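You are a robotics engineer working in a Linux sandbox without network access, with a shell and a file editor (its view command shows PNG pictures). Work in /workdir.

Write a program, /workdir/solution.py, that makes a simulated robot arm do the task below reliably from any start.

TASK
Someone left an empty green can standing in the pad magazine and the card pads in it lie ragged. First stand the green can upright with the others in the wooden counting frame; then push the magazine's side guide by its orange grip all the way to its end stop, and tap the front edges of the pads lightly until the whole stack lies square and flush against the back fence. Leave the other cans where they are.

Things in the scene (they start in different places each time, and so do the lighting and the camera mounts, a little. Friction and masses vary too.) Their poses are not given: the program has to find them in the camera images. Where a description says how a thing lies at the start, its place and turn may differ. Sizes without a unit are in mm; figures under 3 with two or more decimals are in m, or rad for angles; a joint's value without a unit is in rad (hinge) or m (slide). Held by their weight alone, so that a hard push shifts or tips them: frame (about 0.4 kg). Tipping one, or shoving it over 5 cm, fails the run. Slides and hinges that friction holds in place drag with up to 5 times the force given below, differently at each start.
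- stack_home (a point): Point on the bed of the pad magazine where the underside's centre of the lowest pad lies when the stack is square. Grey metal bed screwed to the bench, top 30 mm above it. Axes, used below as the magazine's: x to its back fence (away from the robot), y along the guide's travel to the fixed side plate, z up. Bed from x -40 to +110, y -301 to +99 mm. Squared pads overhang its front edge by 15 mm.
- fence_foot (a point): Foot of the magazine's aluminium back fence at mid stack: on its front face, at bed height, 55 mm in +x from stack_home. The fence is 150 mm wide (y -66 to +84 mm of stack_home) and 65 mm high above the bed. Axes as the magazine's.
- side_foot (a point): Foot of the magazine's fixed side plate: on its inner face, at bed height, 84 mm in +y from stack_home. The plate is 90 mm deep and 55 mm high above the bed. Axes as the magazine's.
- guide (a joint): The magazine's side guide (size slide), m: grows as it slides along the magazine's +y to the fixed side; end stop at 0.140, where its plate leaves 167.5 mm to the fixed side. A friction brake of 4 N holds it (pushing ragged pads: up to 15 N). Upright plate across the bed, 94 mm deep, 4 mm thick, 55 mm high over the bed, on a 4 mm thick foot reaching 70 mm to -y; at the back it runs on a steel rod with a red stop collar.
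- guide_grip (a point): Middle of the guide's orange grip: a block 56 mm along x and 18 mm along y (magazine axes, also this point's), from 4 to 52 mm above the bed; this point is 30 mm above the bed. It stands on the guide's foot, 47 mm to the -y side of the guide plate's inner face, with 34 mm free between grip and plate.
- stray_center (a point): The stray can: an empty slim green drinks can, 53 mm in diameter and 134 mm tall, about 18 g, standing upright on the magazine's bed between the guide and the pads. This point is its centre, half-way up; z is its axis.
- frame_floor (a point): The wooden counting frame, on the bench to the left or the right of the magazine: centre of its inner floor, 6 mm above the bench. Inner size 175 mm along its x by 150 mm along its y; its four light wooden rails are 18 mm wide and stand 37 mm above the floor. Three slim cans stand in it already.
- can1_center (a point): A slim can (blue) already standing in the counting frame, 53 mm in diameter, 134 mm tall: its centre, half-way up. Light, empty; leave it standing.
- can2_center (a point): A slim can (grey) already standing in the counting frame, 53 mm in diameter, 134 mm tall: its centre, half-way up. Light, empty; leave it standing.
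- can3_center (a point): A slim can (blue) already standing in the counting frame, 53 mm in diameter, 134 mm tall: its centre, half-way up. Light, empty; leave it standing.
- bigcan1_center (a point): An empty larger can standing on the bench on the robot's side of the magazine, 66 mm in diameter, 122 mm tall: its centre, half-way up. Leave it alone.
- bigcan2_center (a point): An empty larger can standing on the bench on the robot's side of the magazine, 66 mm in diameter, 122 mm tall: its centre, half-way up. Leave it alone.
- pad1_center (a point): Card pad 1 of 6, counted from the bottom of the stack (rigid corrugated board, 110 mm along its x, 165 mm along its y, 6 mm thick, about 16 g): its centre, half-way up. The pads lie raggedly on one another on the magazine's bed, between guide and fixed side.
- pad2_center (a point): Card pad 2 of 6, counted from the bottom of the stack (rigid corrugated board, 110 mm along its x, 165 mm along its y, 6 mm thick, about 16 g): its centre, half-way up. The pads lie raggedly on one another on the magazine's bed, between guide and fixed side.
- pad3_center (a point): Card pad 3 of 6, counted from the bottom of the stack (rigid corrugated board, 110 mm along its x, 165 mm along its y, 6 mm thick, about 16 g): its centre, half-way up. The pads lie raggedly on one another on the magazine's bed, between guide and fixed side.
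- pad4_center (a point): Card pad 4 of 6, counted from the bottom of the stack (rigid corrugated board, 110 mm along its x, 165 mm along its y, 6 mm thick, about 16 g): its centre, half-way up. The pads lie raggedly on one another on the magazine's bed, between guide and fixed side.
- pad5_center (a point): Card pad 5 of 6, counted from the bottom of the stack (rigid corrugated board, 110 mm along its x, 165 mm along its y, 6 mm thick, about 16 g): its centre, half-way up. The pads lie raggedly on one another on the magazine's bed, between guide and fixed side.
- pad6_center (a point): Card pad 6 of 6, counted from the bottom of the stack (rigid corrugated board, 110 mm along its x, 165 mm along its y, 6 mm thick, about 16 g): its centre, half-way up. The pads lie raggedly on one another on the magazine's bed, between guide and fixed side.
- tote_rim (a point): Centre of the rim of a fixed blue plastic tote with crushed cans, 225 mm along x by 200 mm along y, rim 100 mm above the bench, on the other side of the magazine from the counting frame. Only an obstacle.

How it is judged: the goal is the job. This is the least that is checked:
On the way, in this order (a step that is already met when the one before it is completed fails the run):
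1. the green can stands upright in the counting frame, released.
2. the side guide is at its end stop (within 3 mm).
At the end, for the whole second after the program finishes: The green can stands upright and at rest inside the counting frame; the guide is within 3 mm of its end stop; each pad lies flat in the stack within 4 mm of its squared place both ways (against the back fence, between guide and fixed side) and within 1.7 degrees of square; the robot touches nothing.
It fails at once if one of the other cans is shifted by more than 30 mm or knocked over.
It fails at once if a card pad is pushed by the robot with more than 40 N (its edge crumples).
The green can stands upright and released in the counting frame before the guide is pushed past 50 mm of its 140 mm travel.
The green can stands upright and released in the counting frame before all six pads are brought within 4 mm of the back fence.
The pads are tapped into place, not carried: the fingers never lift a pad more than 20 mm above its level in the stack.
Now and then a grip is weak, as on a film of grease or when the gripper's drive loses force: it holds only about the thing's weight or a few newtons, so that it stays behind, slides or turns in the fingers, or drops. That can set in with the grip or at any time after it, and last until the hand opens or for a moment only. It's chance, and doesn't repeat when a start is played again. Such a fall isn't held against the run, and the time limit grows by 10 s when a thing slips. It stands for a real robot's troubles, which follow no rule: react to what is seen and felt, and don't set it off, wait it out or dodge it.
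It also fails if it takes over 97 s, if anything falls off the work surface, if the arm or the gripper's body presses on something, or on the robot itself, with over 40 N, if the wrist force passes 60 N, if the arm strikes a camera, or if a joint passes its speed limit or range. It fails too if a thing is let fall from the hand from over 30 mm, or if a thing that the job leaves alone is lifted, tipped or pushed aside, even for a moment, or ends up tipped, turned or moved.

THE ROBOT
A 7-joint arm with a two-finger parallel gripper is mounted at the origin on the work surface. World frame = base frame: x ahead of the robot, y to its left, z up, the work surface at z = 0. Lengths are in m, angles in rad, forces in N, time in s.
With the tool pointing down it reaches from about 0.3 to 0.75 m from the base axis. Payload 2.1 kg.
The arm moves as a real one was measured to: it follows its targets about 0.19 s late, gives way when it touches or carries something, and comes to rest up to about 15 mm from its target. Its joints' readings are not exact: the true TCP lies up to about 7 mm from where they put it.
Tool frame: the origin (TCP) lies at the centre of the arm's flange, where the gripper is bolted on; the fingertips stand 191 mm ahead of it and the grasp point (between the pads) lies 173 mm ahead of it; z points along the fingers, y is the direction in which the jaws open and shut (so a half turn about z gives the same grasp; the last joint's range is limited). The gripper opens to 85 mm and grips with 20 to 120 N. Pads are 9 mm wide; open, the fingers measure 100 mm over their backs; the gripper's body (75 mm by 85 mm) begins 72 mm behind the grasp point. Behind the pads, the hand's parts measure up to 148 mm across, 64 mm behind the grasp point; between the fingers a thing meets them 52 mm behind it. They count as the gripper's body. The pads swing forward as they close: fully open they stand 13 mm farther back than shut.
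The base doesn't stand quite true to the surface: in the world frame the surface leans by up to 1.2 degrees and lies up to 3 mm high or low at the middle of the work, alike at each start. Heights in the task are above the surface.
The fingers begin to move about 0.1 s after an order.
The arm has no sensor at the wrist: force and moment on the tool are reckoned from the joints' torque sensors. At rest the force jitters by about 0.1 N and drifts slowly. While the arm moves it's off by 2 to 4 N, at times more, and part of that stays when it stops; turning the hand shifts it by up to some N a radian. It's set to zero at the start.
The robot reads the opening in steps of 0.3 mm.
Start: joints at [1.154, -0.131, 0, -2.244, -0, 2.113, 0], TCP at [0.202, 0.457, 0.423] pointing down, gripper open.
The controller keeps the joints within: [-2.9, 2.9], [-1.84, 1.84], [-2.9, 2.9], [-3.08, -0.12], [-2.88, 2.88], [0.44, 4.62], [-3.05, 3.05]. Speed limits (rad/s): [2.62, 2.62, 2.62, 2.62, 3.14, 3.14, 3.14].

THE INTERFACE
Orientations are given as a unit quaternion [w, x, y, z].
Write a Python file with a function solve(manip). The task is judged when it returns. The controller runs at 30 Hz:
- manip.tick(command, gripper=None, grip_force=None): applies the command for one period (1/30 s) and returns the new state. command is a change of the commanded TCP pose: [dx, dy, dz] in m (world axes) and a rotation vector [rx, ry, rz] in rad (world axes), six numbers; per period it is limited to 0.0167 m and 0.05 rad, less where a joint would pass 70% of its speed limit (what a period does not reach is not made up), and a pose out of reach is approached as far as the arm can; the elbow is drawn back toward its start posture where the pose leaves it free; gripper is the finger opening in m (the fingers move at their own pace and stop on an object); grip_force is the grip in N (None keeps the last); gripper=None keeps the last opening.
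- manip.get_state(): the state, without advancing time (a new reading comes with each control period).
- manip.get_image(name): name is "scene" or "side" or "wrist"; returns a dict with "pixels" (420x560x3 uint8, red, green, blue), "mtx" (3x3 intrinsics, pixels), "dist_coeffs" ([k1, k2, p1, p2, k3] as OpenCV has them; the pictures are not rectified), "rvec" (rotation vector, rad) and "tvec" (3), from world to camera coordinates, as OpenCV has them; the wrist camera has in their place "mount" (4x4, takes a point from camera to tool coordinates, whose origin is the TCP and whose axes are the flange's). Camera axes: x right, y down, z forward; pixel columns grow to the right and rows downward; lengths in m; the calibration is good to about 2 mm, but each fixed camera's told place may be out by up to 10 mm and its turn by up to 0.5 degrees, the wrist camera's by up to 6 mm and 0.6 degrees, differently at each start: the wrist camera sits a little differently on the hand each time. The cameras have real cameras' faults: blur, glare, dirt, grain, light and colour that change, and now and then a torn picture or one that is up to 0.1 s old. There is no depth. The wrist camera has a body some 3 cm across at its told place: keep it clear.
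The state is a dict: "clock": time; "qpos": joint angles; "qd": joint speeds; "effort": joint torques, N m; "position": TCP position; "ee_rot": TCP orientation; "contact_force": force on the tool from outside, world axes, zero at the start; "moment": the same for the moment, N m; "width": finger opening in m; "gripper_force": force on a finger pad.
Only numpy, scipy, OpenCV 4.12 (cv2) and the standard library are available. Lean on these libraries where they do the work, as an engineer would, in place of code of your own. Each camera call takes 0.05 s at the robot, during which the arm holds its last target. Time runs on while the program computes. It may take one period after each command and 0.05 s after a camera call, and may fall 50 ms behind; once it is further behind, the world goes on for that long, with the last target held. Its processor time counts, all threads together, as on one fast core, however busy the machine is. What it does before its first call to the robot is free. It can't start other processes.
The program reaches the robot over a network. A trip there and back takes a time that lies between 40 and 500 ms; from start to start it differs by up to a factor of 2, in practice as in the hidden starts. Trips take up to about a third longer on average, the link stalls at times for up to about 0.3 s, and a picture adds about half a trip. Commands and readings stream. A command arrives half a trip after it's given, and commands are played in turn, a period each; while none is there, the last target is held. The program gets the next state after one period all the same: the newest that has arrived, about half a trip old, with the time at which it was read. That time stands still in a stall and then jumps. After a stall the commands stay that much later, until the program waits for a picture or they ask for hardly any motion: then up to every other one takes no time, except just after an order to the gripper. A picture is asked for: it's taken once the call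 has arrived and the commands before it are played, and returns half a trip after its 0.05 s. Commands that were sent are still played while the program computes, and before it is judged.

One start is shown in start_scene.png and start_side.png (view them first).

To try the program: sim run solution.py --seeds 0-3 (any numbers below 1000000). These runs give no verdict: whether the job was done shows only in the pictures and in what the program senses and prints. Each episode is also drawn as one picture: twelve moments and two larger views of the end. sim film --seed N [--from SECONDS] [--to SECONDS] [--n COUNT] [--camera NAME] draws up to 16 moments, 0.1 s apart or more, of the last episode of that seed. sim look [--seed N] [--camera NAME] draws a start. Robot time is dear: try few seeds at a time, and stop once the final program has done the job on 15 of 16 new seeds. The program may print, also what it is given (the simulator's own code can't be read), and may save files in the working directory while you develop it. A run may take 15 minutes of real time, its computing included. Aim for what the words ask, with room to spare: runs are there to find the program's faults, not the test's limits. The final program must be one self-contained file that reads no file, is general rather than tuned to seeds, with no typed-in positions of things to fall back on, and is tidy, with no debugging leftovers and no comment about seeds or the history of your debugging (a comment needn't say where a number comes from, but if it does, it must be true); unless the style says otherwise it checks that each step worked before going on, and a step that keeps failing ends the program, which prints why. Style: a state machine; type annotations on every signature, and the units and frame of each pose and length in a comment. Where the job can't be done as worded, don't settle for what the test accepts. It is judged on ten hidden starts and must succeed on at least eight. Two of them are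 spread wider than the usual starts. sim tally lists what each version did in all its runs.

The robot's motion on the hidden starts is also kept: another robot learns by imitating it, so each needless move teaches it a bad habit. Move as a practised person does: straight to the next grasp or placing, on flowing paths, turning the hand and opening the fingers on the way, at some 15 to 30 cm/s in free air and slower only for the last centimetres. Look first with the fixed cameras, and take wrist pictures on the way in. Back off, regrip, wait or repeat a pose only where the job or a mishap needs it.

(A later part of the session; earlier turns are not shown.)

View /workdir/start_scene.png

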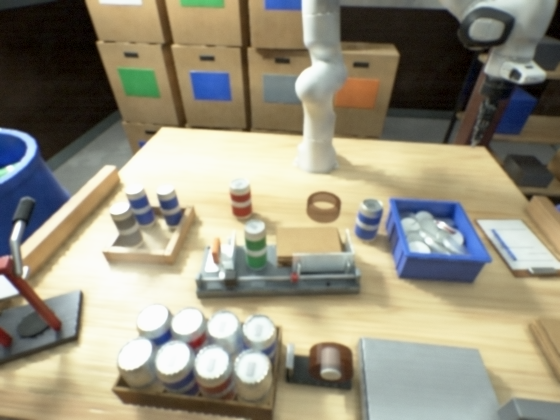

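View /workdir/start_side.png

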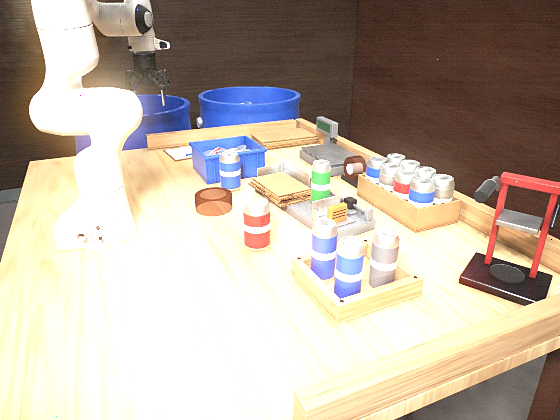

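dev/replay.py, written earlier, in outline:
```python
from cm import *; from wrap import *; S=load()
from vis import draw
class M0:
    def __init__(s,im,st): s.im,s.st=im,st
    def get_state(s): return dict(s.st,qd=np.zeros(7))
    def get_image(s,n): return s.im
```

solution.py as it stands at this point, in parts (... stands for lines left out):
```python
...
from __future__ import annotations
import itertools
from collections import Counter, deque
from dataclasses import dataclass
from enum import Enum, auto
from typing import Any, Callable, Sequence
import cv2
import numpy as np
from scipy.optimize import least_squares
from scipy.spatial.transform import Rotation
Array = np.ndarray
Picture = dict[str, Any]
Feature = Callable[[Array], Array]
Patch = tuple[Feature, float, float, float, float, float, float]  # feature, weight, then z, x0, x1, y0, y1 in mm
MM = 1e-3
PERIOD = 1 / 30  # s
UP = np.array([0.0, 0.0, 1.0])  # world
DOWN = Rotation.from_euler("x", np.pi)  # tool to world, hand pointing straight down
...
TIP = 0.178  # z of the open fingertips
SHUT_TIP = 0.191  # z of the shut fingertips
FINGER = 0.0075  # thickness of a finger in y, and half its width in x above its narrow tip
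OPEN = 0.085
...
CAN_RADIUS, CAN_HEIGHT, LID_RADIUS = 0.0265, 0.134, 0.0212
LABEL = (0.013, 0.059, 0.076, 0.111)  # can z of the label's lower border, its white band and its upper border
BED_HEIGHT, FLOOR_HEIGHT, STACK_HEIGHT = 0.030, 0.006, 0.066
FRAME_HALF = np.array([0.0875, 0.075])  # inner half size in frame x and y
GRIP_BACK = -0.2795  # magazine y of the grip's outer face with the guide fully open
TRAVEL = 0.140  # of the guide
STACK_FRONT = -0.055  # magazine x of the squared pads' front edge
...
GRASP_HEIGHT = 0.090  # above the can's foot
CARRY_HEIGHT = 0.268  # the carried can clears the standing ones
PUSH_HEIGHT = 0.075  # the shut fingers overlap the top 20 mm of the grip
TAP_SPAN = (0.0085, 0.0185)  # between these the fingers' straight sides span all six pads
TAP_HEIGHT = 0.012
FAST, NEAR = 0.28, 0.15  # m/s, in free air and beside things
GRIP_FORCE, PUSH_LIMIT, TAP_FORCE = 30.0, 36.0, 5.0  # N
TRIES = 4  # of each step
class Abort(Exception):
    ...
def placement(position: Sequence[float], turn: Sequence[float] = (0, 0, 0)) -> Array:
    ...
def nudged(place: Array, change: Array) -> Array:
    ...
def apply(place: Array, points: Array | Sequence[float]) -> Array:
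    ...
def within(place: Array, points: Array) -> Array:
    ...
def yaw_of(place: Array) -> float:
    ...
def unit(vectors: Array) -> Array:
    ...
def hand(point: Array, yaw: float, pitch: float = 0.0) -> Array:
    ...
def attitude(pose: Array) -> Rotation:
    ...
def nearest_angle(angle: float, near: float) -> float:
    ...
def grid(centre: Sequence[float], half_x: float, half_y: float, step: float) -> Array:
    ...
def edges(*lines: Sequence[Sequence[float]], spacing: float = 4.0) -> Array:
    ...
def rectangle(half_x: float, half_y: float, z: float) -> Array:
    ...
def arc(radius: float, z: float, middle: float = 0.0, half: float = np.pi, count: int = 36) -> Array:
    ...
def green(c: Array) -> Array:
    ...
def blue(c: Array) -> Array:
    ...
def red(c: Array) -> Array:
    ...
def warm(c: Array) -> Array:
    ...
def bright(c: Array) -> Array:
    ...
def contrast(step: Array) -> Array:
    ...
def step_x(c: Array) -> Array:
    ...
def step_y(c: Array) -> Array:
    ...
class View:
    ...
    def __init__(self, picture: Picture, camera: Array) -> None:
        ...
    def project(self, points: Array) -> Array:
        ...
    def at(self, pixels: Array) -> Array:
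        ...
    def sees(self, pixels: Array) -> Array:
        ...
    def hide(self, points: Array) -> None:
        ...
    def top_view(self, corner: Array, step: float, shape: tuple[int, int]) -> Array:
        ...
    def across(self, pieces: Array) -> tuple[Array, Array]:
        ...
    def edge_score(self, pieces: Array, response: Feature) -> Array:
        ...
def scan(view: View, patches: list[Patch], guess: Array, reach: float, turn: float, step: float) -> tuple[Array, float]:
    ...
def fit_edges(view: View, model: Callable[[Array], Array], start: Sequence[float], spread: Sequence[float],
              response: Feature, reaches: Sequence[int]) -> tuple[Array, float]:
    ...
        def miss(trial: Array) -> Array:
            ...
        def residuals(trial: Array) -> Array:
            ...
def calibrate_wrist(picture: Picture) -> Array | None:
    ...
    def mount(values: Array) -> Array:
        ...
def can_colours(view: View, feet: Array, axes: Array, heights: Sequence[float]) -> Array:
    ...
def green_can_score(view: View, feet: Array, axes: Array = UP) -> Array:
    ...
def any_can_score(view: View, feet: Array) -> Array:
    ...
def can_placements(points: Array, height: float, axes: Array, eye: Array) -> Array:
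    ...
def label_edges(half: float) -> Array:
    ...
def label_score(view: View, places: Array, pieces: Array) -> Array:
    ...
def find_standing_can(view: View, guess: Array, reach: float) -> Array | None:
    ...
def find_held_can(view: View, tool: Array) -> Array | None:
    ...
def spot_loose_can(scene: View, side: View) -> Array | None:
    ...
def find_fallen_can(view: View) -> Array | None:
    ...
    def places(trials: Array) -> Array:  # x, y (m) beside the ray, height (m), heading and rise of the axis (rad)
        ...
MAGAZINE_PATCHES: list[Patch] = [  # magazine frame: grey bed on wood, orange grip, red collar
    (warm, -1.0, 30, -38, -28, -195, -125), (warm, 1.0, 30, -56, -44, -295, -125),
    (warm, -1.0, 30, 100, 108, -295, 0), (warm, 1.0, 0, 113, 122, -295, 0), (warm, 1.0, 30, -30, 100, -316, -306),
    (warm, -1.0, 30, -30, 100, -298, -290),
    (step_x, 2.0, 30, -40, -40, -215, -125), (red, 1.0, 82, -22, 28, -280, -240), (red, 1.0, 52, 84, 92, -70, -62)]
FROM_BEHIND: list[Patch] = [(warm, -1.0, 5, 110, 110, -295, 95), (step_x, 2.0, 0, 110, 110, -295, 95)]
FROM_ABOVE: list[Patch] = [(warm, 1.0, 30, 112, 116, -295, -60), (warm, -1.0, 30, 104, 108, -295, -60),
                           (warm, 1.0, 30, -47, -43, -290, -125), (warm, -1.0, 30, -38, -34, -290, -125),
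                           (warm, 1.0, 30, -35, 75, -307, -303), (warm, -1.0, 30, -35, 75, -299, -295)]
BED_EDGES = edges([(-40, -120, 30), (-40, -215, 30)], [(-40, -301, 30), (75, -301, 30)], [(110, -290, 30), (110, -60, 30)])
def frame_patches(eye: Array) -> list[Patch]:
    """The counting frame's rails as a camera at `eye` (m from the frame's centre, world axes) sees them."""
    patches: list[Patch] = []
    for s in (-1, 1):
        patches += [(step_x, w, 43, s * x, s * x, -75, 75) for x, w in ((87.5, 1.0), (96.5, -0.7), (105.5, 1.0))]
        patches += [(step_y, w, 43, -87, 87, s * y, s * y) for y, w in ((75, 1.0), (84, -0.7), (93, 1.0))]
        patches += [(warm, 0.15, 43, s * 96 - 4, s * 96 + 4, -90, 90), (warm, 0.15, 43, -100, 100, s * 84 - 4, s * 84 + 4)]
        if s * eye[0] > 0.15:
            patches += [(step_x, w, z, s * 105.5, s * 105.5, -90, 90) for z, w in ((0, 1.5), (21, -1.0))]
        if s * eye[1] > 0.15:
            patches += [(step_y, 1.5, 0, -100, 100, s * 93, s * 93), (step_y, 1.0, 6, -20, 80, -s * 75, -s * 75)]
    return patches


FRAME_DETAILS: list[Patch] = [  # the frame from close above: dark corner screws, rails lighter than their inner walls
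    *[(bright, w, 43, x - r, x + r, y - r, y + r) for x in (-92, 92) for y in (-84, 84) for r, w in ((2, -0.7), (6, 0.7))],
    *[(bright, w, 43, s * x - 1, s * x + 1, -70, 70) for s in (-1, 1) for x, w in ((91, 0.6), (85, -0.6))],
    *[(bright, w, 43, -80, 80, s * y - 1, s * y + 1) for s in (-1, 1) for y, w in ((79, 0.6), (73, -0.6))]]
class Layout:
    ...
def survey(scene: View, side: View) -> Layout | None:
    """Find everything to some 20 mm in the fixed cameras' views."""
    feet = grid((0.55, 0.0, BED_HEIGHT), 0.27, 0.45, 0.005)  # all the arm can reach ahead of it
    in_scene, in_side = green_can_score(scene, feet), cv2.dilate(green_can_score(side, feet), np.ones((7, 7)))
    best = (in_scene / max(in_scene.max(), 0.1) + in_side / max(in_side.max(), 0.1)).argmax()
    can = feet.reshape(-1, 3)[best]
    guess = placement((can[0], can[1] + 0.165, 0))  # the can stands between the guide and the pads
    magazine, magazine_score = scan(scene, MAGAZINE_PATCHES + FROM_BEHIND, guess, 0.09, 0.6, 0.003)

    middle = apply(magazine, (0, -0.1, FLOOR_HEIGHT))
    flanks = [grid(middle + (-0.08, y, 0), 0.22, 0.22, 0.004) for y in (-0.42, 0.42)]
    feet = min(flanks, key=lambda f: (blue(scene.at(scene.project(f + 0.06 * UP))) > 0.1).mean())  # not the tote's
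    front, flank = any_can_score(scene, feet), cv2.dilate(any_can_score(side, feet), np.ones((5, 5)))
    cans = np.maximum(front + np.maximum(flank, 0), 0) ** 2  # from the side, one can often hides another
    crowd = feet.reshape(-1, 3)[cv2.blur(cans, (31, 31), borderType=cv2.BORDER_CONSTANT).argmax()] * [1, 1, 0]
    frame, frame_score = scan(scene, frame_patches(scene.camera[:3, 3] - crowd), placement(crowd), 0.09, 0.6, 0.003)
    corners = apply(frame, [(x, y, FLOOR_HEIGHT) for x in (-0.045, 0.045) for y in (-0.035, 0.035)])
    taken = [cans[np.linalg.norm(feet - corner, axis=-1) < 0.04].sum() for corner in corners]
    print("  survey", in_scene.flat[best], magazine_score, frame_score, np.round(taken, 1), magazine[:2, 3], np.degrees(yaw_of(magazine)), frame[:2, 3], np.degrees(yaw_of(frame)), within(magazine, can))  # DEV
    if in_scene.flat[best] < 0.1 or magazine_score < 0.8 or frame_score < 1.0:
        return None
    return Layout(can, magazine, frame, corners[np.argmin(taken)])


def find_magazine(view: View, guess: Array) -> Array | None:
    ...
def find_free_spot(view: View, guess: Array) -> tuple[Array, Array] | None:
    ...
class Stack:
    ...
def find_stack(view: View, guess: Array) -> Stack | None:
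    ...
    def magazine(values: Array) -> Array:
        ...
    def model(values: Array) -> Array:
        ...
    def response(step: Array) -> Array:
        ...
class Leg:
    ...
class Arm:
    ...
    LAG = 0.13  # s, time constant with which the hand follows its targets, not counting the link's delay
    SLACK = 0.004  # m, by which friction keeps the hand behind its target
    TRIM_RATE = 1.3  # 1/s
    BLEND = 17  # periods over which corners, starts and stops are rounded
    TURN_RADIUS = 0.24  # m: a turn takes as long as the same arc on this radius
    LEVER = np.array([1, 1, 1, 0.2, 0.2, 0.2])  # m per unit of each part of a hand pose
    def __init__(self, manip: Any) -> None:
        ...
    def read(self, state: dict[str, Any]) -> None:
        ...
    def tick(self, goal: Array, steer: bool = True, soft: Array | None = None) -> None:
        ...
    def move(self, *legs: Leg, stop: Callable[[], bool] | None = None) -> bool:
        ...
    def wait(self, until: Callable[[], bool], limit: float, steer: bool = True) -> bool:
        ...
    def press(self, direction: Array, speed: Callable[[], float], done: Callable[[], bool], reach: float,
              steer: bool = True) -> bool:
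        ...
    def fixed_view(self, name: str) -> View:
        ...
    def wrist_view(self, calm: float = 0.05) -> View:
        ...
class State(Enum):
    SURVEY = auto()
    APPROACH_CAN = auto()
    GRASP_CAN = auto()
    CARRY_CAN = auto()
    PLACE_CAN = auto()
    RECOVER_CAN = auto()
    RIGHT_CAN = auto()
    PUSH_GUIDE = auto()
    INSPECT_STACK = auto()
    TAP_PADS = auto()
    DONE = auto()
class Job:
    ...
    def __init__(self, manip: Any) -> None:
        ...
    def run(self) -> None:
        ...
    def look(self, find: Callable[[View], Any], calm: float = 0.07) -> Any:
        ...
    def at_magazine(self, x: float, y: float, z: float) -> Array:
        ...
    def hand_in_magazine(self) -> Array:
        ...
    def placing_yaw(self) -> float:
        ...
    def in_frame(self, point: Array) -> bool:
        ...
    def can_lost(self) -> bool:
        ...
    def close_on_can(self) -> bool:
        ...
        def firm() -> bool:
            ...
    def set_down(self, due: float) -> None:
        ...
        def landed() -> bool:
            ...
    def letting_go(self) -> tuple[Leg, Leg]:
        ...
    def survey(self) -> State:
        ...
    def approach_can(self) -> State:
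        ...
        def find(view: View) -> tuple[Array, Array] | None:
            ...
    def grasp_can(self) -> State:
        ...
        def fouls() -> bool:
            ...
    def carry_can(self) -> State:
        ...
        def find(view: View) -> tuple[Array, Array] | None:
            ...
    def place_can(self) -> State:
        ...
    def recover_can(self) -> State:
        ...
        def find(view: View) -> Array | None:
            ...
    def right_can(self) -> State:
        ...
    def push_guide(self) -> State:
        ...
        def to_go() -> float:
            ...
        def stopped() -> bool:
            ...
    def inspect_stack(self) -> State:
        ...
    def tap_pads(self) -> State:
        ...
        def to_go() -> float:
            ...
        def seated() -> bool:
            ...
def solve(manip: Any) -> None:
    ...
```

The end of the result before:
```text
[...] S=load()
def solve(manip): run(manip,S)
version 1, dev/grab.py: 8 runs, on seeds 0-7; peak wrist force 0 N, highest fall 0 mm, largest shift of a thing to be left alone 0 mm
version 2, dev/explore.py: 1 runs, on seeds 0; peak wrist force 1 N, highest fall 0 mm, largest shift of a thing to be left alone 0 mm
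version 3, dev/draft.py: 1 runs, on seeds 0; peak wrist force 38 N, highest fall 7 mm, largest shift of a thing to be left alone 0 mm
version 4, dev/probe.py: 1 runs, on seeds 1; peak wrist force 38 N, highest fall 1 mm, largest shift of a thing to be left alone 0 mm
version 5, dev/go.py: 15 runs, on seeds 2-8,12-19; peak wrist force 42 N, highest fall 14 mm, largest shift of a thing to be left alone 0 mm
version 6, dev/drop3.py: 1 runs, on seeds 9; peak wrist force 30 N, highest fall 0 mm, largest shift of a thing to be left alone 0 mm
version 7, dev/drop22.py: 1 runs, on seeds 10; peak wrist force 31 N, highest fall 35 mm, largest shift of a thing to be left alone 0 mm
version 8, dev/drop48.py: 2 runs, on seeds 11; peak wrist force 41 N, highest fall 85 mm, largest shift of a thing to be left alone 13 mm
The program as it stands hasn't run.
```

```bash
cd /workdir && cat -n solution.py | sed -n '900,$p'; cat dev/vis.py | head -40
```

```bash
cd /workdir && cat > dev/sv.py <<'E'
from replay import *
out=[]
fv=lambda p:S.View(p,np.linalg.inv(S.placement(p['tvec'],p['rvec'])))
for n in sys.argv[1:]:
    log,pics,mount,_=pickle.load(open(glob.glob('data/%s*'%n)[0],'rb'))
    for i in (0,1): out.append(cv2.resize(pics[i][2]['pixels'][...,::-1],None,fx=1.6,fy=1.6,interpolation=cv2.INTER_CUBIC))
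cv2.imwrite('pics/a.png',grid(out,2))
E
python3 dev/sv.py r016 r017; python3 - <<'E'
import sys;sys.path.insert(0,'dev')
from replay import *
log,pics,mount,L=pickle.load(open(glob.glob('data/r017*')[0],'rb'))
P=[p for p in pics if p[0]=='carry_can'];a,v=wv(P[0],mount)
cv2.imwrite('pics/b.png',draw(v,S.apply(L['frame'],S.rectangle(87.5,75,43))))
E
```

View /workdir/pics/a.png

View /workdir/pics/b.png

```text
   900	            return State.RIGHT_CAN
   901	        layout.can = can[:3, 3]
   902	        return State.PUSH_GUIDE if self.in_frame(layout.can) else State.GRASP_CAN
   903	
   904	    def right_can(self) -> State:
   905	        """Take the fallen can with the hand aslant, and stand it on the bed where it can be grasped from above."""
   906	        arm, axis = self.arm, self.fallen[:3, 2]
   907	        point = apply(self.fallen, GRASP_HEIGHT * UP)
   908	        lean = np.arccos(axis[2])  # rad from upright
   909	        slant = min(lean, np.radians(60))  # between the fingers and the can
   910	        yaw = nearest_angle(np.arctan2(-axis[1], -axis[0]), np.arctan2(point[1], point[0]))
   911	        grasp = hand(point, yaw, slant - lean)
   912	        back = np.r_[attitude(grasp).apply(-UP), 0, 0, 0]
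   913	        unloaded = arm.force[2]
   914	        arrived = arm.move(Leg(grasp + 0.15 * back, 0.18), Leg(grasp - 0.005 * back, 0.1), stop=lambda: arm.force[2] > unloaded + 15)
   915	        if not (arrived and self.close_on_can()):
   916	            arm.move(Leg(grasp + 0.15 * back, NEAR, OPEN))
   917	            return State.RECOVER_CAN
   918	
   919	        sideways = yaw_of(self.layout.magazine) + np.pi / 2 * np.sign(yaw - yaw_of(self.layout.magazine))
   920	        stand = hand(self.berth + GRASP_HEIGHT * UP, sideways, slant)
   921	        back = np.r_[attitude(stand).apply(-UP), 0, 0, 0]
   922	        stand -= 0.005 * back
   923	        if not arm.move(Leg(np.r_[point[:2], CARRY_HEIGHT, grasp[3:]], 0.2), Leg(np.r_[stand[:2], CARRY_HEIGHT, stand[3:]], NEAR),
   924	                        Leg(stand + np.r_[0.008 * UP, 0, 0, 0], NEAR), stop=self.can_lost):
   925	            return State.RECOVER_CAN
   926	        self.set_down(stand[2])
   927	        clear = stand + 0.07 * back
   928	        arm.move(*self.letting_go(), Leg(clear, 0.1), Leg(clear + np.r_[0.06 * UP, 0, 0, 0], NEAR),
   929	                 Leg(hand(self.berth + 0.19 * UP, yaw_of(self.layout.magazine)), NEAR))
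   930	        self.layout.can = self.berth
   931	        return State.APPROACH_CAN
   932	
   933	    def push_guide(self) -> State:
   934	        """Push the grip with the shut fingers until the guide stands against its stop."""
   935	        arm = self.arm
   936	        along = self.layout.magazine[:3, 1]
   937	        behind = GRIP_BACK - FINGER - 0.014 + self.guide_seen
   938	        arm.grip_force = 60.0
   939	        arm.move(Leg(self.at_magazine(0.0, behind, 0.18), FAST, 0.0), Leg(self.at_magazine(0.0, behind, PUSH_HEIGHT), NEAR))
   940	        unloaded = arm.force @ along
   941	        recent: deque[tuple[float, float]] = deque(maxlen=18)  # m still to go, N of push
   942	
   943	        def to_go() -> float:
   944	            return GRIP_BACK + TRAVEL - FINGER - self.hand_in_magazine()[1]
   945	
   946	        def stopped() -> bool:
   947	            push = unloaded - arm.force @ along
   948	            recent.append((to_go(), push))
   949	            stalled = recent[0][0] - to_go() < 0.0015 and push > recent[0][1] + 6.0
   950	            return push > PUSH_LIMIT or (stalled and to_go() < 0.008 and push > 15.0 and not self.guide_seen)
   951	
   952	        arm.press(along, lambda: 0.10 if to_go() > 0.035 else 0.05, stopped, 0.32, steer=False)
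   953	        print("  pushed", np.array(recent[0]), np.array(recent[-1]))  # DEV
   954	        x, y, z = self.hand_in_magazine()
   955	        arm.move(Leg(self.at_magazine(x, y - 0.018, z), 0.2, touching=True), Leg(self.at_magazine(x, y - 0.012, 0.135), 0.2),
   956	                 Leg(self.at_magazine(0.0, -0.04, 0.14), 0.2, OPEN))
   957	        self.tapped_home = False
   958	        self.pushed_last = True
   959	        return State.INSPECT_STACK
   960	
   961	    def inspect_stack(self) -> State:
   962	        """Look at the guide and the pads from above, and decide what they still need."""
   963	        stack = self.look(lambda view: find_stack(view, self.layout.magazine))
   964	        if stack is None:
   965	            raise Abort("the wrist camera does not find the stack of pads")
   966	        self.layout.magazine = stack.magazine
   967	        if stack.guide_short > 0.002 and not self.pushed_last:  # the tap has freed any pad that jammed it
   968	            self.guide_seen = TRAVEL - stack.guide_short
   969	            return State.PUSH_GUIDE
   970	        return State.DONE if self.tapped_home and stack.overhang < 0.0035 else State.TAP_PADS
   971	
   972	    def tap_pads(self) -> State:
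   973	        """Tap the pads' front edges against the fence with the sides of the open fingers."""
   974	        arm = self.arm
   975	        inward = self.layout.magazine[:3, 0]
   976	        before = STACK_FRONT - 0.052
   977	        arm.move(Leg(self.at_magazine(before, 0, 0.105), 0.2), Leg(self.at_magazine(before, 0, self.tap_height), NEAR))
   978	        forces: deque[float] = deque(maxlen=30)
   979	
   980	        def to_go() -> float:
   981	            return STACK_FRONT - FINGER - self.hand_in_magazine()[0]
   982	
   983	        def seated() -> bool:
   984	            forces.append(arm.force @ inward)
   985	            return len(forces) > 15 and np.median(forces) - forces[-1] > (TAP_FORCE if to_go() < 0.007 else 2.5 * TAP_FORCE)
   986	
   987	        arm.press(inward, lambda: 0.05 if to_go() > 0.02 else 0.03, seated, 0.11)
   988	        print("  tapped", to_go(), self.hand_in_magazine(), np.degrees(arm.pose[3:5]))  # DEV
   989	        x, y, z = self.hand_in_magazine()
   990	        spanned = TAP_SPAN[0] < z < TAP_SPAN[1]
   991	        self.tapped_home, self.pushed_last = spanned and to_go() < 0.007, False
   992	        self.tap_height += 0.002 if spanned else np.mean(TAP_SPAN) - z
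   993	        arm.move(Leg(self.at_magazine(x - 0.022, y, z + 0.002), 0.12, touching=True), Leg(self.at_magazine(x - 0.02, y, 0.10), 0.2),
   994	                 Leg(self.at_magazine(0.006, -0.02, 0.14), 0.2))
   995	        return State.INSPECT_STACK
   996	
   997	
   998	def solve(manip: Any) -> None:
   999	    """Do the job, or print why it could not be done."""
  1000	    try:
  1001	        Job(manip).run()
  1002	        print("Done: the can stands in the frame, the guide is shut and the stack is square.")
  1003	    except Abort as reason:
  1004	        print(f"Stopped: {reason}.")
from __future__ import annotations
import itertools
from dataclasses import dataclass
from typing import Any, Callable
import cv2
import numpy as np
from scipy.optimize import least_squares
from scipy.spatial.transform import Rotation

Array = np.ndarray
MM = 1e-3
BED_Z = 0.030; FLOOR_Z=0.006; CAN_R=0.0265; CAN_H=0.134

def pose(position, turn):
    m=np.eye(4); m[:3,:3]=Rotation.from_rotvec(turn).as_matrix(); m[:3,3]=position; return m
def flat_pose(x,y,z,yaw): return pose((x,y,z),(0,0,yaw))
def apply(m,p): return np.asarray(p)@m[:3,:3].T+m[:3,3]

class View:
    def __init__(self, image, camera):
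        self.mtx=np.array(image['mtx'],float)
        pixels=cv2.undistort(np.ascontiguousarray(image['pixels']),self.mtx,np.array(image['dist_coeffs'],float))
        self.pixels=pixels
        rgb=cv2.GaussianBlur(pixels.astype(np.float32),(0,0),0.8)
        self.log=np.log(rgb+0.08*float(rgb.mean())+2.0)
        self.camera=camera
    def project(self,points):
        local=(points-self.camera[:3,3])@self.camera[:3,:3]
        return local[...,:2]/np.maximum(local[...,2:],1e-3)*self.mtx[0,0]+self.mtx[:2,2]
    def at(self,uv):
        flat=uv.reshape(-1,uv.shape[-2],2).astype(np.float32)
        return cv2.remap(self.log,flat,None,cv2.INTER_LINEAR,borderMode=cv2.BORDER_REPLICATE).reshape(*uv.shape[:-1],3)
    def plane(self,corner,step,shape):
        """rows along corner x, columns along corner y"""
        m=np.linalg.inv(self.camera)@corner
        h=self.mtx@np.column_stack([m[:3,1]*step,m[:3,0]*step,m[:3,3]])
        return cv2.warpPerspective(self.log,h,shape[::-1],flags=cv2.INTER_LINEAR|cv2.WARP_INVERSE_MAP,borderMode=cv2.BORDER_REPLICATE)

def fixed_view(image):
    return View(image,np.linalg.inv(pose(np.ravel(image['tvec']),np.ravel(image['rvec']))))
```

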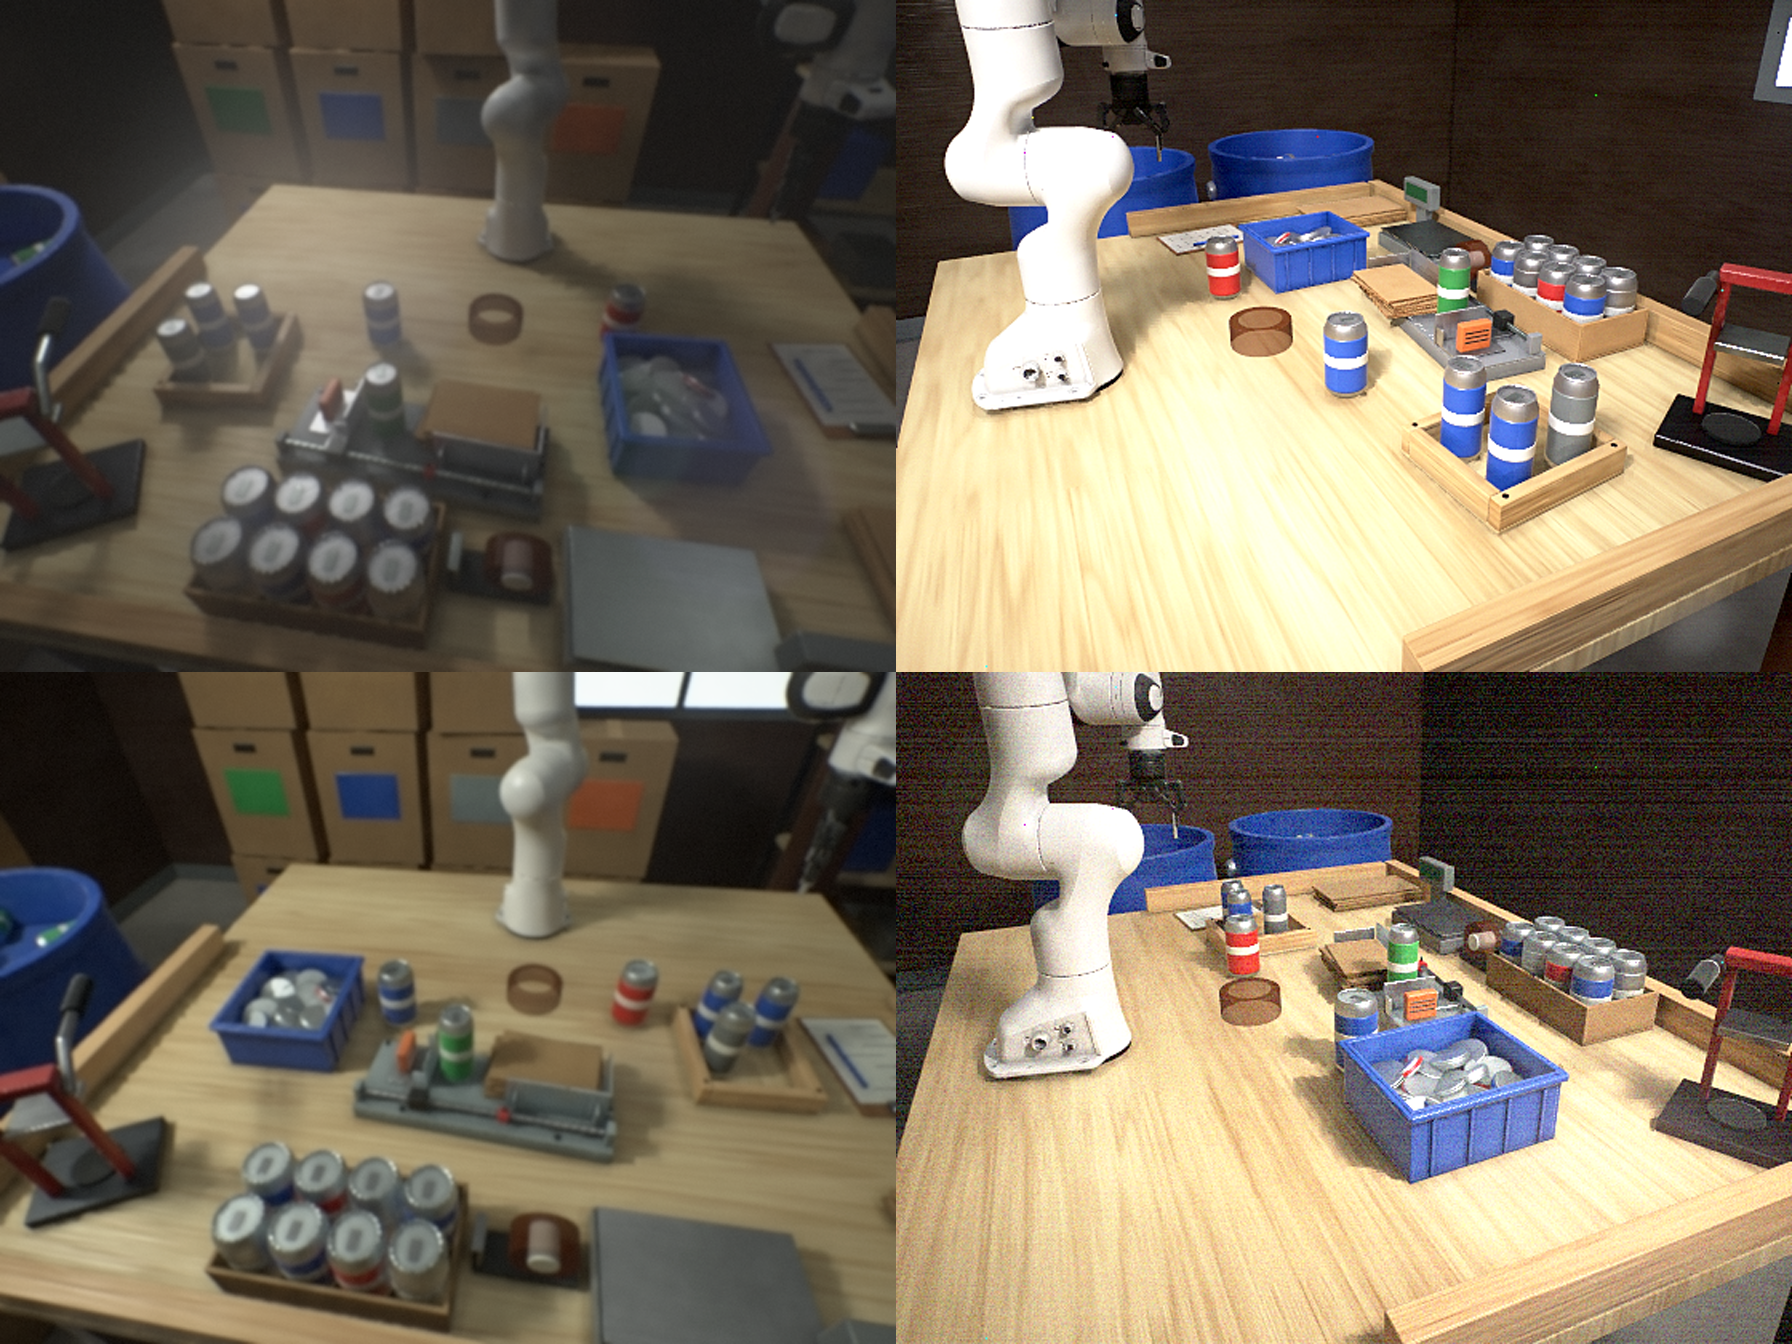

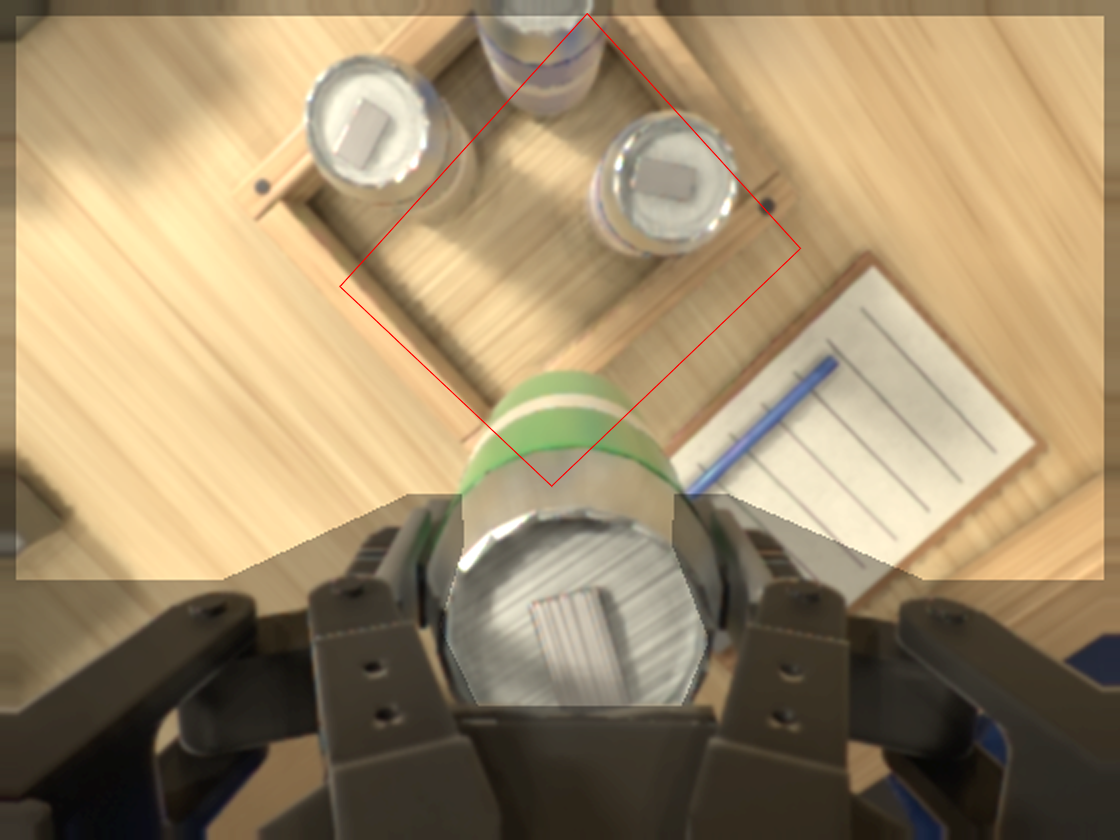

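```bash
cd /workdir && cat > dev/fs.py <<'E'
from replay import *
import io,contextlib
fv=lambda p:S.View(p,np.linalg.inv(S.placement(p['tvec'],p['rvec'])))
T={}
for f in sorted(glob.glob('data/r*')):
    log,pics,mount,_=pickle.load(open(f,'rb'))
    P=[p for p in pics if p[0]=='carry_can' and p[1]=='wrist']
    if not P: continue
    with contextlib.redirect_stdout(io.StringIO()): L=S.survey(fv(pics[0][2]),fv(pics[1][2]))
    a,v=wv(P[-1],mount);pa=S.frame_patches(np.zeros(3))+S.FRAME_DETAILS
    t=time.time();F,sc=S.scan(v,pa,L.frame,.07,.25,.002);t=time.time()-t
    F2,sc2=S.scan(v,pa,L.frame,.032,.12,.002)
    T[f]=F
    print(f[5:9],'%.2f %.2f'%(sc,sc2),(F-F2)[:2,3],'err',(F-L.frame)[:2,3]*1e3,'%.1f'%np.degrees(S.yaw_of(F)-S.yaw_of(L.frame)),F[:2,3],'%.1f %.2f'%(np.degrees(S.yaw_of(F)),t))
pickle.dump(T,open('data/truth.pkl','wb'))
E
python3 dev/fs.py
```

```text
r000 1.98 2.02 [-0.0001  0.0001] err [-6.4689 -7.6258] -1.7 [ 0.4628 -0.4484] -3.4 0.04
r001 2.82 2.74 [ 0.     -0.0002] err [18.5888  3.802 ] -1.7 [ 0.5114 -0.3946] -6.9 0.04
r002 2.22 2.14 [-0. -0.] err [ 3.707  -2.5017] -0.6 [ 0.5303 -0.3874] -7.4 0.04
r003 2.37 2.32 [-0.0001 -0.0001] err [  6.3046 -11.1468] -0.6 [ 0.4922 -0.5032] -9.2 0.05
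r004 1.83 1.81 [ 0.0001 -0.    ] err [ 1.9118 11.8467] -0.6 [0.3467 0.3775] -9.2 0.04
r005 2.65 2.71 [-0.0001 -0.0001] err [10.7672 -9.1689] -0.6 [ 0.4211 -0.4704] 4.6 0.04
r006 2.04 2.11 [ 0.0001 -0.0001] err [8.4539 5.3415] -2.9 [0.5238 0.3154] -4.6 0.04
r007 2.60 2.53 [-0.0001 -0.0001] err [-9.1425 14.5744] -1.7 [0.4706 0.3174] -3.4 0.04
r008 1.86 1.85 [-0.      0.0001] err [9.72   3.0857] -0.6 [0.4984 0.314 ] 6.3 0.05
r009 2.63 2.63 [ 0.0021 -0.0019] err [  6.9398 -11.4821] -0.6 [ 0.4896 -0.389 ] 4.6 0.04
r011 2.39 2.35 [-0.0003  0.    ] err [ 3.0451 27.9057] -5.2 [0.4233 0.3576] -10.3 0.04
r012 2.69 2.60 [-0.     -0.0001] err [11.4887 -4.0014] 0.6 [ 0.5122 -0.3838] -9.7 0.04
r013 2.32 2.26 [ 0.0001 -0.    ] err [-1.2963 -9.9156] -0.6 [ 0.4074 -0.4603] -7.4 0.04
r014 2.37 2.30 [-0.      0.0001] err [9.992  0.3999] -2.9 [0.4892 0.2919] 2.3 0.04
r015 2.42 2.43 [-0.    -0.002] err [4.5497 7.7006] -0.6 [0.4957 0.3922] -4.0 0.04
r017 2.39 1.60 [ 0.0222 -0.0724] err [ -2. -42.] -5.2 [0.4103 0.3842] 0.0 0.04
r018 1.72 1.75 [-0.0001 -0.0001] err [-6.0597  5.9397] 0.6 [0.4085 0.4013] 0.6 0.04
r019 2.05 2.09 [-0.      0.0021] err [12.  6.] -1.7 [0.4654 0.3554] 0.0 0.04
```

```bash
cd /workdir && cp solution.py dev/sol_v5.py && cat > dev/fs2.py <<'E'
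from replay import *
import io,contextlib
fv=lambda p:S.View(p,np.linalg.inv(S.placement(p['tvec'],p['rvec'])))
T=pickle.load(open('data/truth.pkl','rb'))
out=[]
for f,F in T.items():
    log,pics,mount,_=pickle.load(open(f,'rb'));sc,sd=fv(pics[0][2]),fv(pics[1][2])
    o=f[5:9];G0=S.placement(F[:3,3]*[1,1,0]+[.02,.02,0])
    for v in (sc,sd):
        E,s=S.scan(v,S.frame_patches(v.camera[:3,3]-F[:3,3]),G0,.09,.6,.003)
        E2,s2=S.scan(v,S.frame_patches(v.camera[:3,3]-F[:3,3]),F,.015,.06,.003)
        o+='  | %4.0f %4.0f %5.1f s %.2f near %.2f'%(*(E-F)[:2,3]*1e3,np.degrees(S.yaw_of(E)-S.yaw_of(F)),s,s2)
    print(o)
    if F[1,3]>0:
        P=S.apply(F,S.grid((0,0,.043),.16,.16,.0008));im=np.exp(sc.at(sc.project(P)));im=np.uint8(np.clip(im/np.percentile(im,99)*255,0,255))[...,::-1].copy()
        for a,b in((87.5,75),(105.5,93)): cv2.rectangle(im,(int(200-b/.8),int(200-a/.8)),(int(200+b/.8),int(200+a/.8)),(0,0,255))
        cv2.putText(im,f[5:9],(5,20),0,.7,(0,255,0),2);out.append(im)
cv2.imwrite('pics/a.png',grid(out,4))
E
python3 dev/fs2.py
```

View /workdir/pics/a.png

```text
r000  |    8    5   1.7 s 1.79 near 1.79  |  -11  -15   1.7 s 2.22 near 2.22
r001  |  -18   -4   1.7 s 2.09 near 2.01  |  -19  -16   1.7 s 2.34 near 2.30
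r002  |   -3    2   0.6 s 2.10 near 2.09  |  -10   -7   2.3 s 2.20 near 2.20
r003  |   -6   12   0.6 s 2.02 near 2.05  |    3    4   2.3 s 2.14 near 2.05
r004  |   -0  -13   0.6 s 1.58 near 1.60  |  -10  -10   4.0 s 1.30 near 1.31
r005  |  -12    8   0.6 s 1.91 near 1.88  |  -14    1   2.3 s 2.28 near 2.29
r006  |   -9   -5   1.1 s 1.53 near 1.54  |   -1   21   1.1 s 1.43 near 1.37
r007  |   10  -13   1.7 s 1.77 near 1.73  |  -55   31  13.8 s 1.45 near 1.13
r008  |  -10   -3   2.3 s 1.71 near 1.69  |  -47   10 -30.4 s 1.28 near 1.10
r009  |   -6   12   0.6 s 1.92 near 1.91  |  -10   14   0.6 s 2.13 near 2.15
r011  |   -5  -26   5.2 s 2.31 near 1.97  |   -1   23   3.4 s 1.43 near 1.37
r012  |  -10    4  -0.6 s 1.92 near 1.91  |  -12   -9   1.1 s 2.33 near 2.28
r013  |    3   10  -1.1 s 1.36 near 1.36  |  -15    2   2.3 s 2.13 near 2.16
r014  |   -8   -1   2.9 s 1.74 near 1.75  |  -21  -23   2.9 s 1.11 near 0.92
r015  |   -6   -9   0.6 s 2.15 near 2.16  |  -11  -26  -8.0 s 1.17 near 1.16
r017  |   -0   42   5.2 s 1.55 near 1.49  |  -11   -1   5.2 s 1.54 near 1.52
r018  |    8   -7  -0.6 s 2.02 near 2.02  |   -4   14  -0.6 s 1.35 near 1.38
r019  |  -12   -5   1.7 s 1.95 near 1.94  |  -23  -21 -22.3 s 1.35 near 1.18
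```

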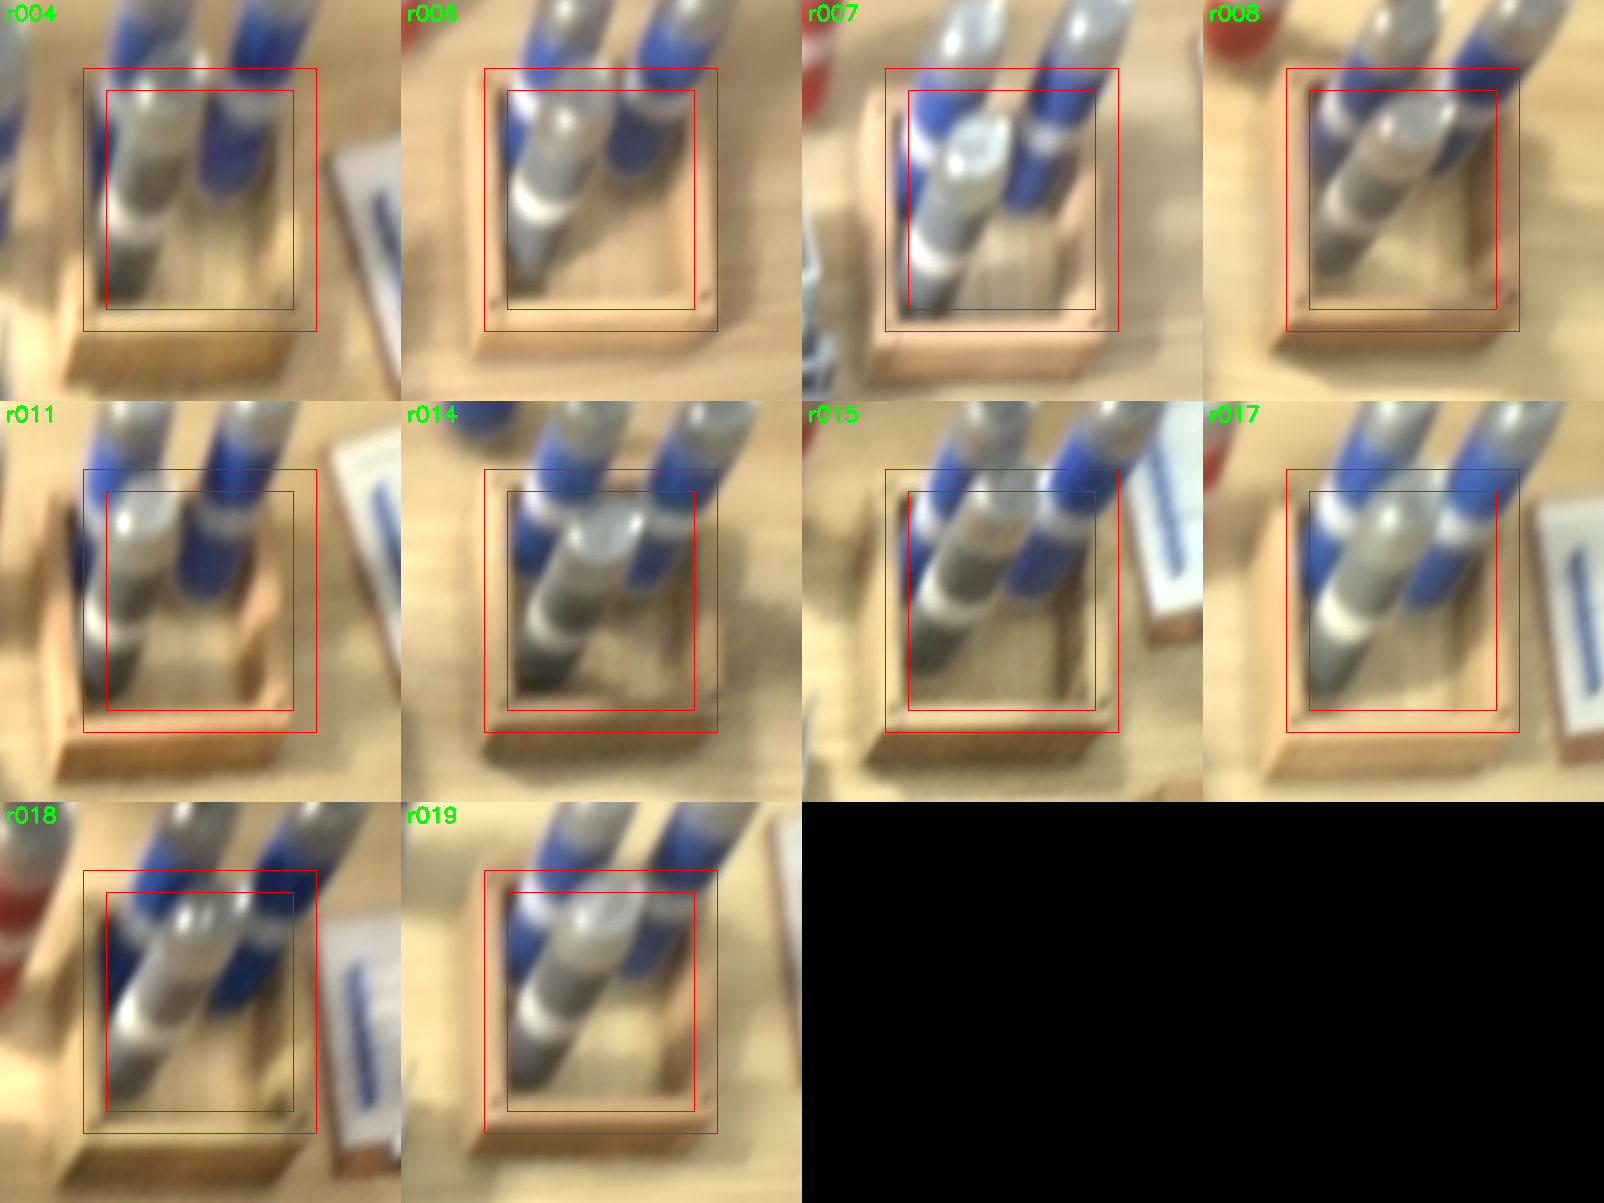

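```bash
cd /workdir && cat > dev/fs3.py <<'E'
from replay import *
import io,contextlib
src=open('solution.py').read()
def variant(*subs):
    t=src
    for a,b in subs: assert a in t,a; t=t.replace(a,b)
    m=types.ModuleType('S');sys.modules['S']=m;exec(t,m.__dict__);return m
T=pickle.load(open('data/truth.pkl','rb'))
D={f:pickle.load(open(f,'rb')) for f in T}
def haze(im,rs):
    im=dict(im);p=im['pixels'].astype(float);y,x=np.mgrid[:420,:560];cx,cy=rs.uniform(50,510),rs.uniform(120,330)
    v=p.mean()*rs.uniform(.5,1.2)*np.exp(-((x-cx)**2+(y-cy)**2)/2/rs.uniform(100,200)**2)
    im['pixels']=np.uint8(np.clip((p+v[...,None]*rs.uniform(.9,1.1,3))*.6+rs.normal(0,1.5,p.shape),0,255));return im
def test(m,n=5):
    rs=np.random.default_rng(0);E=[]
    fv=lambda p:m.View(p,np.linalg.inv(m.placement(p['tvec'],p['rvec'])))
    for f,(log,pics,mount,LL) in D.items():
        for k in range(n):
            a,b=pics[0][2],pics[1][2]
            if k: a=haze(a,rs)
            if k>2: b=haze(b,rs)
            with contextlib.redirect_stdout(io.StringIO()): L=m.survey(fv(a),fv(b))
            if k==0: L0=L
            if L is None: E.append([999]*5);print(f[5:9],k,'none');continue
            e=[np.linalg.norm((L.frame-T[f])[:2,3])*1e3,abs(np.degrees(m.yaw_of(L.frame)-m.yaw_of(T[f]))),np.linalg.norm((L.can-L0.can))*1e3,np.linalg.norm((L.magazine-L0.magazine)[:2,3])*1e3,(m.within(L.frame,L.spot)[:2]<0).any()*99]
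            E.append(e)
            if e[0]>32 or e[1]>8 or e[2]>15 or e[3]>15 or e[4]: print('  ',f[5:9],k,np.round(e))
    print(np.percentile(E,[50,90],axis=0).round())
if __name__=='__main__':
  th=("in_scene.flat[best] < 0.1 or magazine_score < 0.8 or frame_score < 1.0","False")
  for w in ('0.15','0.5','1.0'):
    print('w',w);test(variant(th,("(warm, 0.15,","(warm, %s,"%w)))
E
python3 dev/fs3.py
```

```text
w 0.15
   r004 2 [21. 11.  0.  0. 99.]
   r004 3 [20. 10.  0.  0.  0.]
   r004 4 [22. 11.  0.  0.  0.]
   r013 4 [71. 32.  0.  3.  0.]
   r017 0 [42.  5.  0.  0.  0.]
   r017 1 [42.  5.  0.  0.  0.]
   r017 2 [41.  5.  0.  0.  0.]
   r017 3 [42.  5.  0.  3.  0.]
   r017 4 [41.  5.  5.  1.  0.]
[[12.  2.  0.  0.  0.]
 [28.  5.  5.  3.  0.]]
w 0.5
   r004 2 [21. 11.  0.  0. 99.]
   r004 3 [21. 11.  0.  0.  0.]
   r004 4 [21. 11.  0.  0.  0.]
   r018 0 [35.  4.  0.  0.  0.]
[[12.  2.  0.  0.  0.]
 [22.  3.  5.  3.  0.]]
w 1.0
   r003 0 [37.  1.  0.  0.  0.]
   r005 0 [123.  28.   0.   0.  99.]
   r005 1 [121.  26.   0.   3.  99.]
   r005 2 [121.  26.   0.   3.  99.]
   r005 3 [121.  26.   0.   3.  99.]
   r005 4 [121.  26.   5.   3.  99.]
   r008 1 [130.  26.   0.   0.  99.]
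   r008 3 [35.  2.  0.  0.  0.]
   r008 4 [128.  28.   0.   0.  99.]
   r011 0 [42.  3.  0.  0.  0.]
   r011 2 [42.  3.  0.  0.  0.]
   r013 1 [58. 40.  0.  0. 99.]
   r013 3 [64. 40.  0.  0. 99.]
   r017 0 [134.  19.   0.   0.  99.]
   r017 1 [125.  31.   0.   0.  99.]
   r017 2 [39.  0.  0.  0.  0.]
   r017 3 [40.  0.  0.  3.  0.]
   r017 4 [39.  0.  5.  1.  0.]
   r018 0 [38.  4.  0.  0.  0.]
   r018 3 [35.  4.  5.  2.  0.]
   r018 4 [33.  4.  0.  0.  0.]
[[18.  2.  0.  0.  0.]
 [69. 26.  5.  3. 99.]]
```

```bash
cd /workdir && cat > dev/fs4.py <<'E'
from fs3 import *
th=("in_scene.flat[best] < 0.1 or magazine_score < 0.8 or frame_score < 1.0","False")
for w,c,z in ((.3,0,70),(.3,-.5,70),(.5,-.8,70),(.5,-1.5,70),(.7,-1.5,60)):
    print('w',w,c,z);test(variant(th,("(warm, 0.15,","(warm, %s,"%w),("patches: list[Patch] = []","patches=[(warm,%s,%s,-85,85,-72,72)]"%(c,z))),7)
E
python3 dev/fs4.py
```

```text
w 0.3 0 70
   r004 1 [21. 11.  0.  0.  0.]
   r004 2 [21. 11.  0.  0.  0.]
   r004 3 [20. 11.  0.  0.  0.]
   r004 4 [21. 11.  0.  0.  0.]
   r004 5 [24. 11.  0.  0.  0.]
   r004 6 [65. 11.  0.  0. 99.]
   r017 1 [42.  5.  0.  0.  0.]
   r017 2 [53.  9.  0.  0.  0.]
   r017 4 [42.  5.  0.  3.  0.]
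   r017 5 [42.  5.  0.  0.  0.]
   r017 6 [42.  5.  0.  0.  0.]
[[12.  2.  0.  0.  0.]
 [26.  5.  5.  3.  0.]]
w 0.3 -0.5 70
   r004 6 [65. 11.  0.  0. 99.]
   r017 2 [53.  9.  0.  0.  0.]
   r017 4 [52.  9.  0.  3.  0.]
   r017 5 [42.  5.  0.  0.  0.]
   r017 6 [42.  5.  0.  0.  0.]
[[12.  1.  0.  0.  0.]
 [19.  3.  5.  3.  0.]]
w 0.5 -0.8 70
   r017 2 [65. 26.  0.  0. 99.]
   r017 5 [53.  9.  0.  0.  0.]
   r017 6 [67. 26.  0.  0. 99.]
[[12.  1.  0.  0.  0.]
 [26.  3.  5.  3.  0.]]
w 0.5 -1.5 70
   r017 0 [67. 26.  0.  0. 99.]
   r017 1 [65. 26.  0.  0. 99.]
   r017 2 [65. 26.  0.  0. 99.]
   r017 3 [67. 26.  0.  0. 99.]
   r017 4 [66. 26.  0.  3. 99.]
   r017 5 [67. 26.  0.  0. 99.]
   r017 6 [67. 26.  0.  0. 99.]
   r018 0 [60. 25.  0.  0. 99.]
   r018 6 [33.  6.  5.  2.  0.]
[[12.  1.  0.  0.  0.]
 [28.  5.  5.  3.  0.]]
w 0.7 -1.5 60
   r004 6 [69. 11.  0.  0. 99.]
   r006 0 [60.  1.  0.  0.  0.]
   r006 1 [60.  1.  0.  0.  0.]
   r006 2 [60.  1.  0.  0.  0.]
   r006 3 [58.  1.  0.  0.  0.]
   r006 4 [60.  1.  5.  1. 99.]
   r006 5 [61.  1.  0.  0.  0.]
   r008 0 [35.  2.  0.  0.  0.]
   r008 1 [35.  2.  0.  0.  0.]
   r017 0 [67. 26.  0.  0. 99.]
   r017 1 [67. 26.  0.  0. 99.]
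   r017 2 [65. 26.  0.  0. 99.]
   r017 3 [67. 26.  0.  0. 99.]
   r017 4 [66. 26.  0.  3. 99.]
   r017 5 [67. 26.  0.  0. 99.]
   r017 6 [67. 26.  0.  0. 99.]
   r018 0 [63. 23.  0.  0. 99.]
   r018 1 [64. 23.  0.  0. 99.]
   r018 2 [60. 23.  0.  0. 99.]
   r018 3 [63. 23.  5.  2. 99.]
   r018 5 [61. 25.  0. 11. 99.]
   r018 6 [65. 23.  5.  2. 99.]
[[13.  2.  0.  0.  0.]
 [61. 17.  5.  3. 99.]]
```

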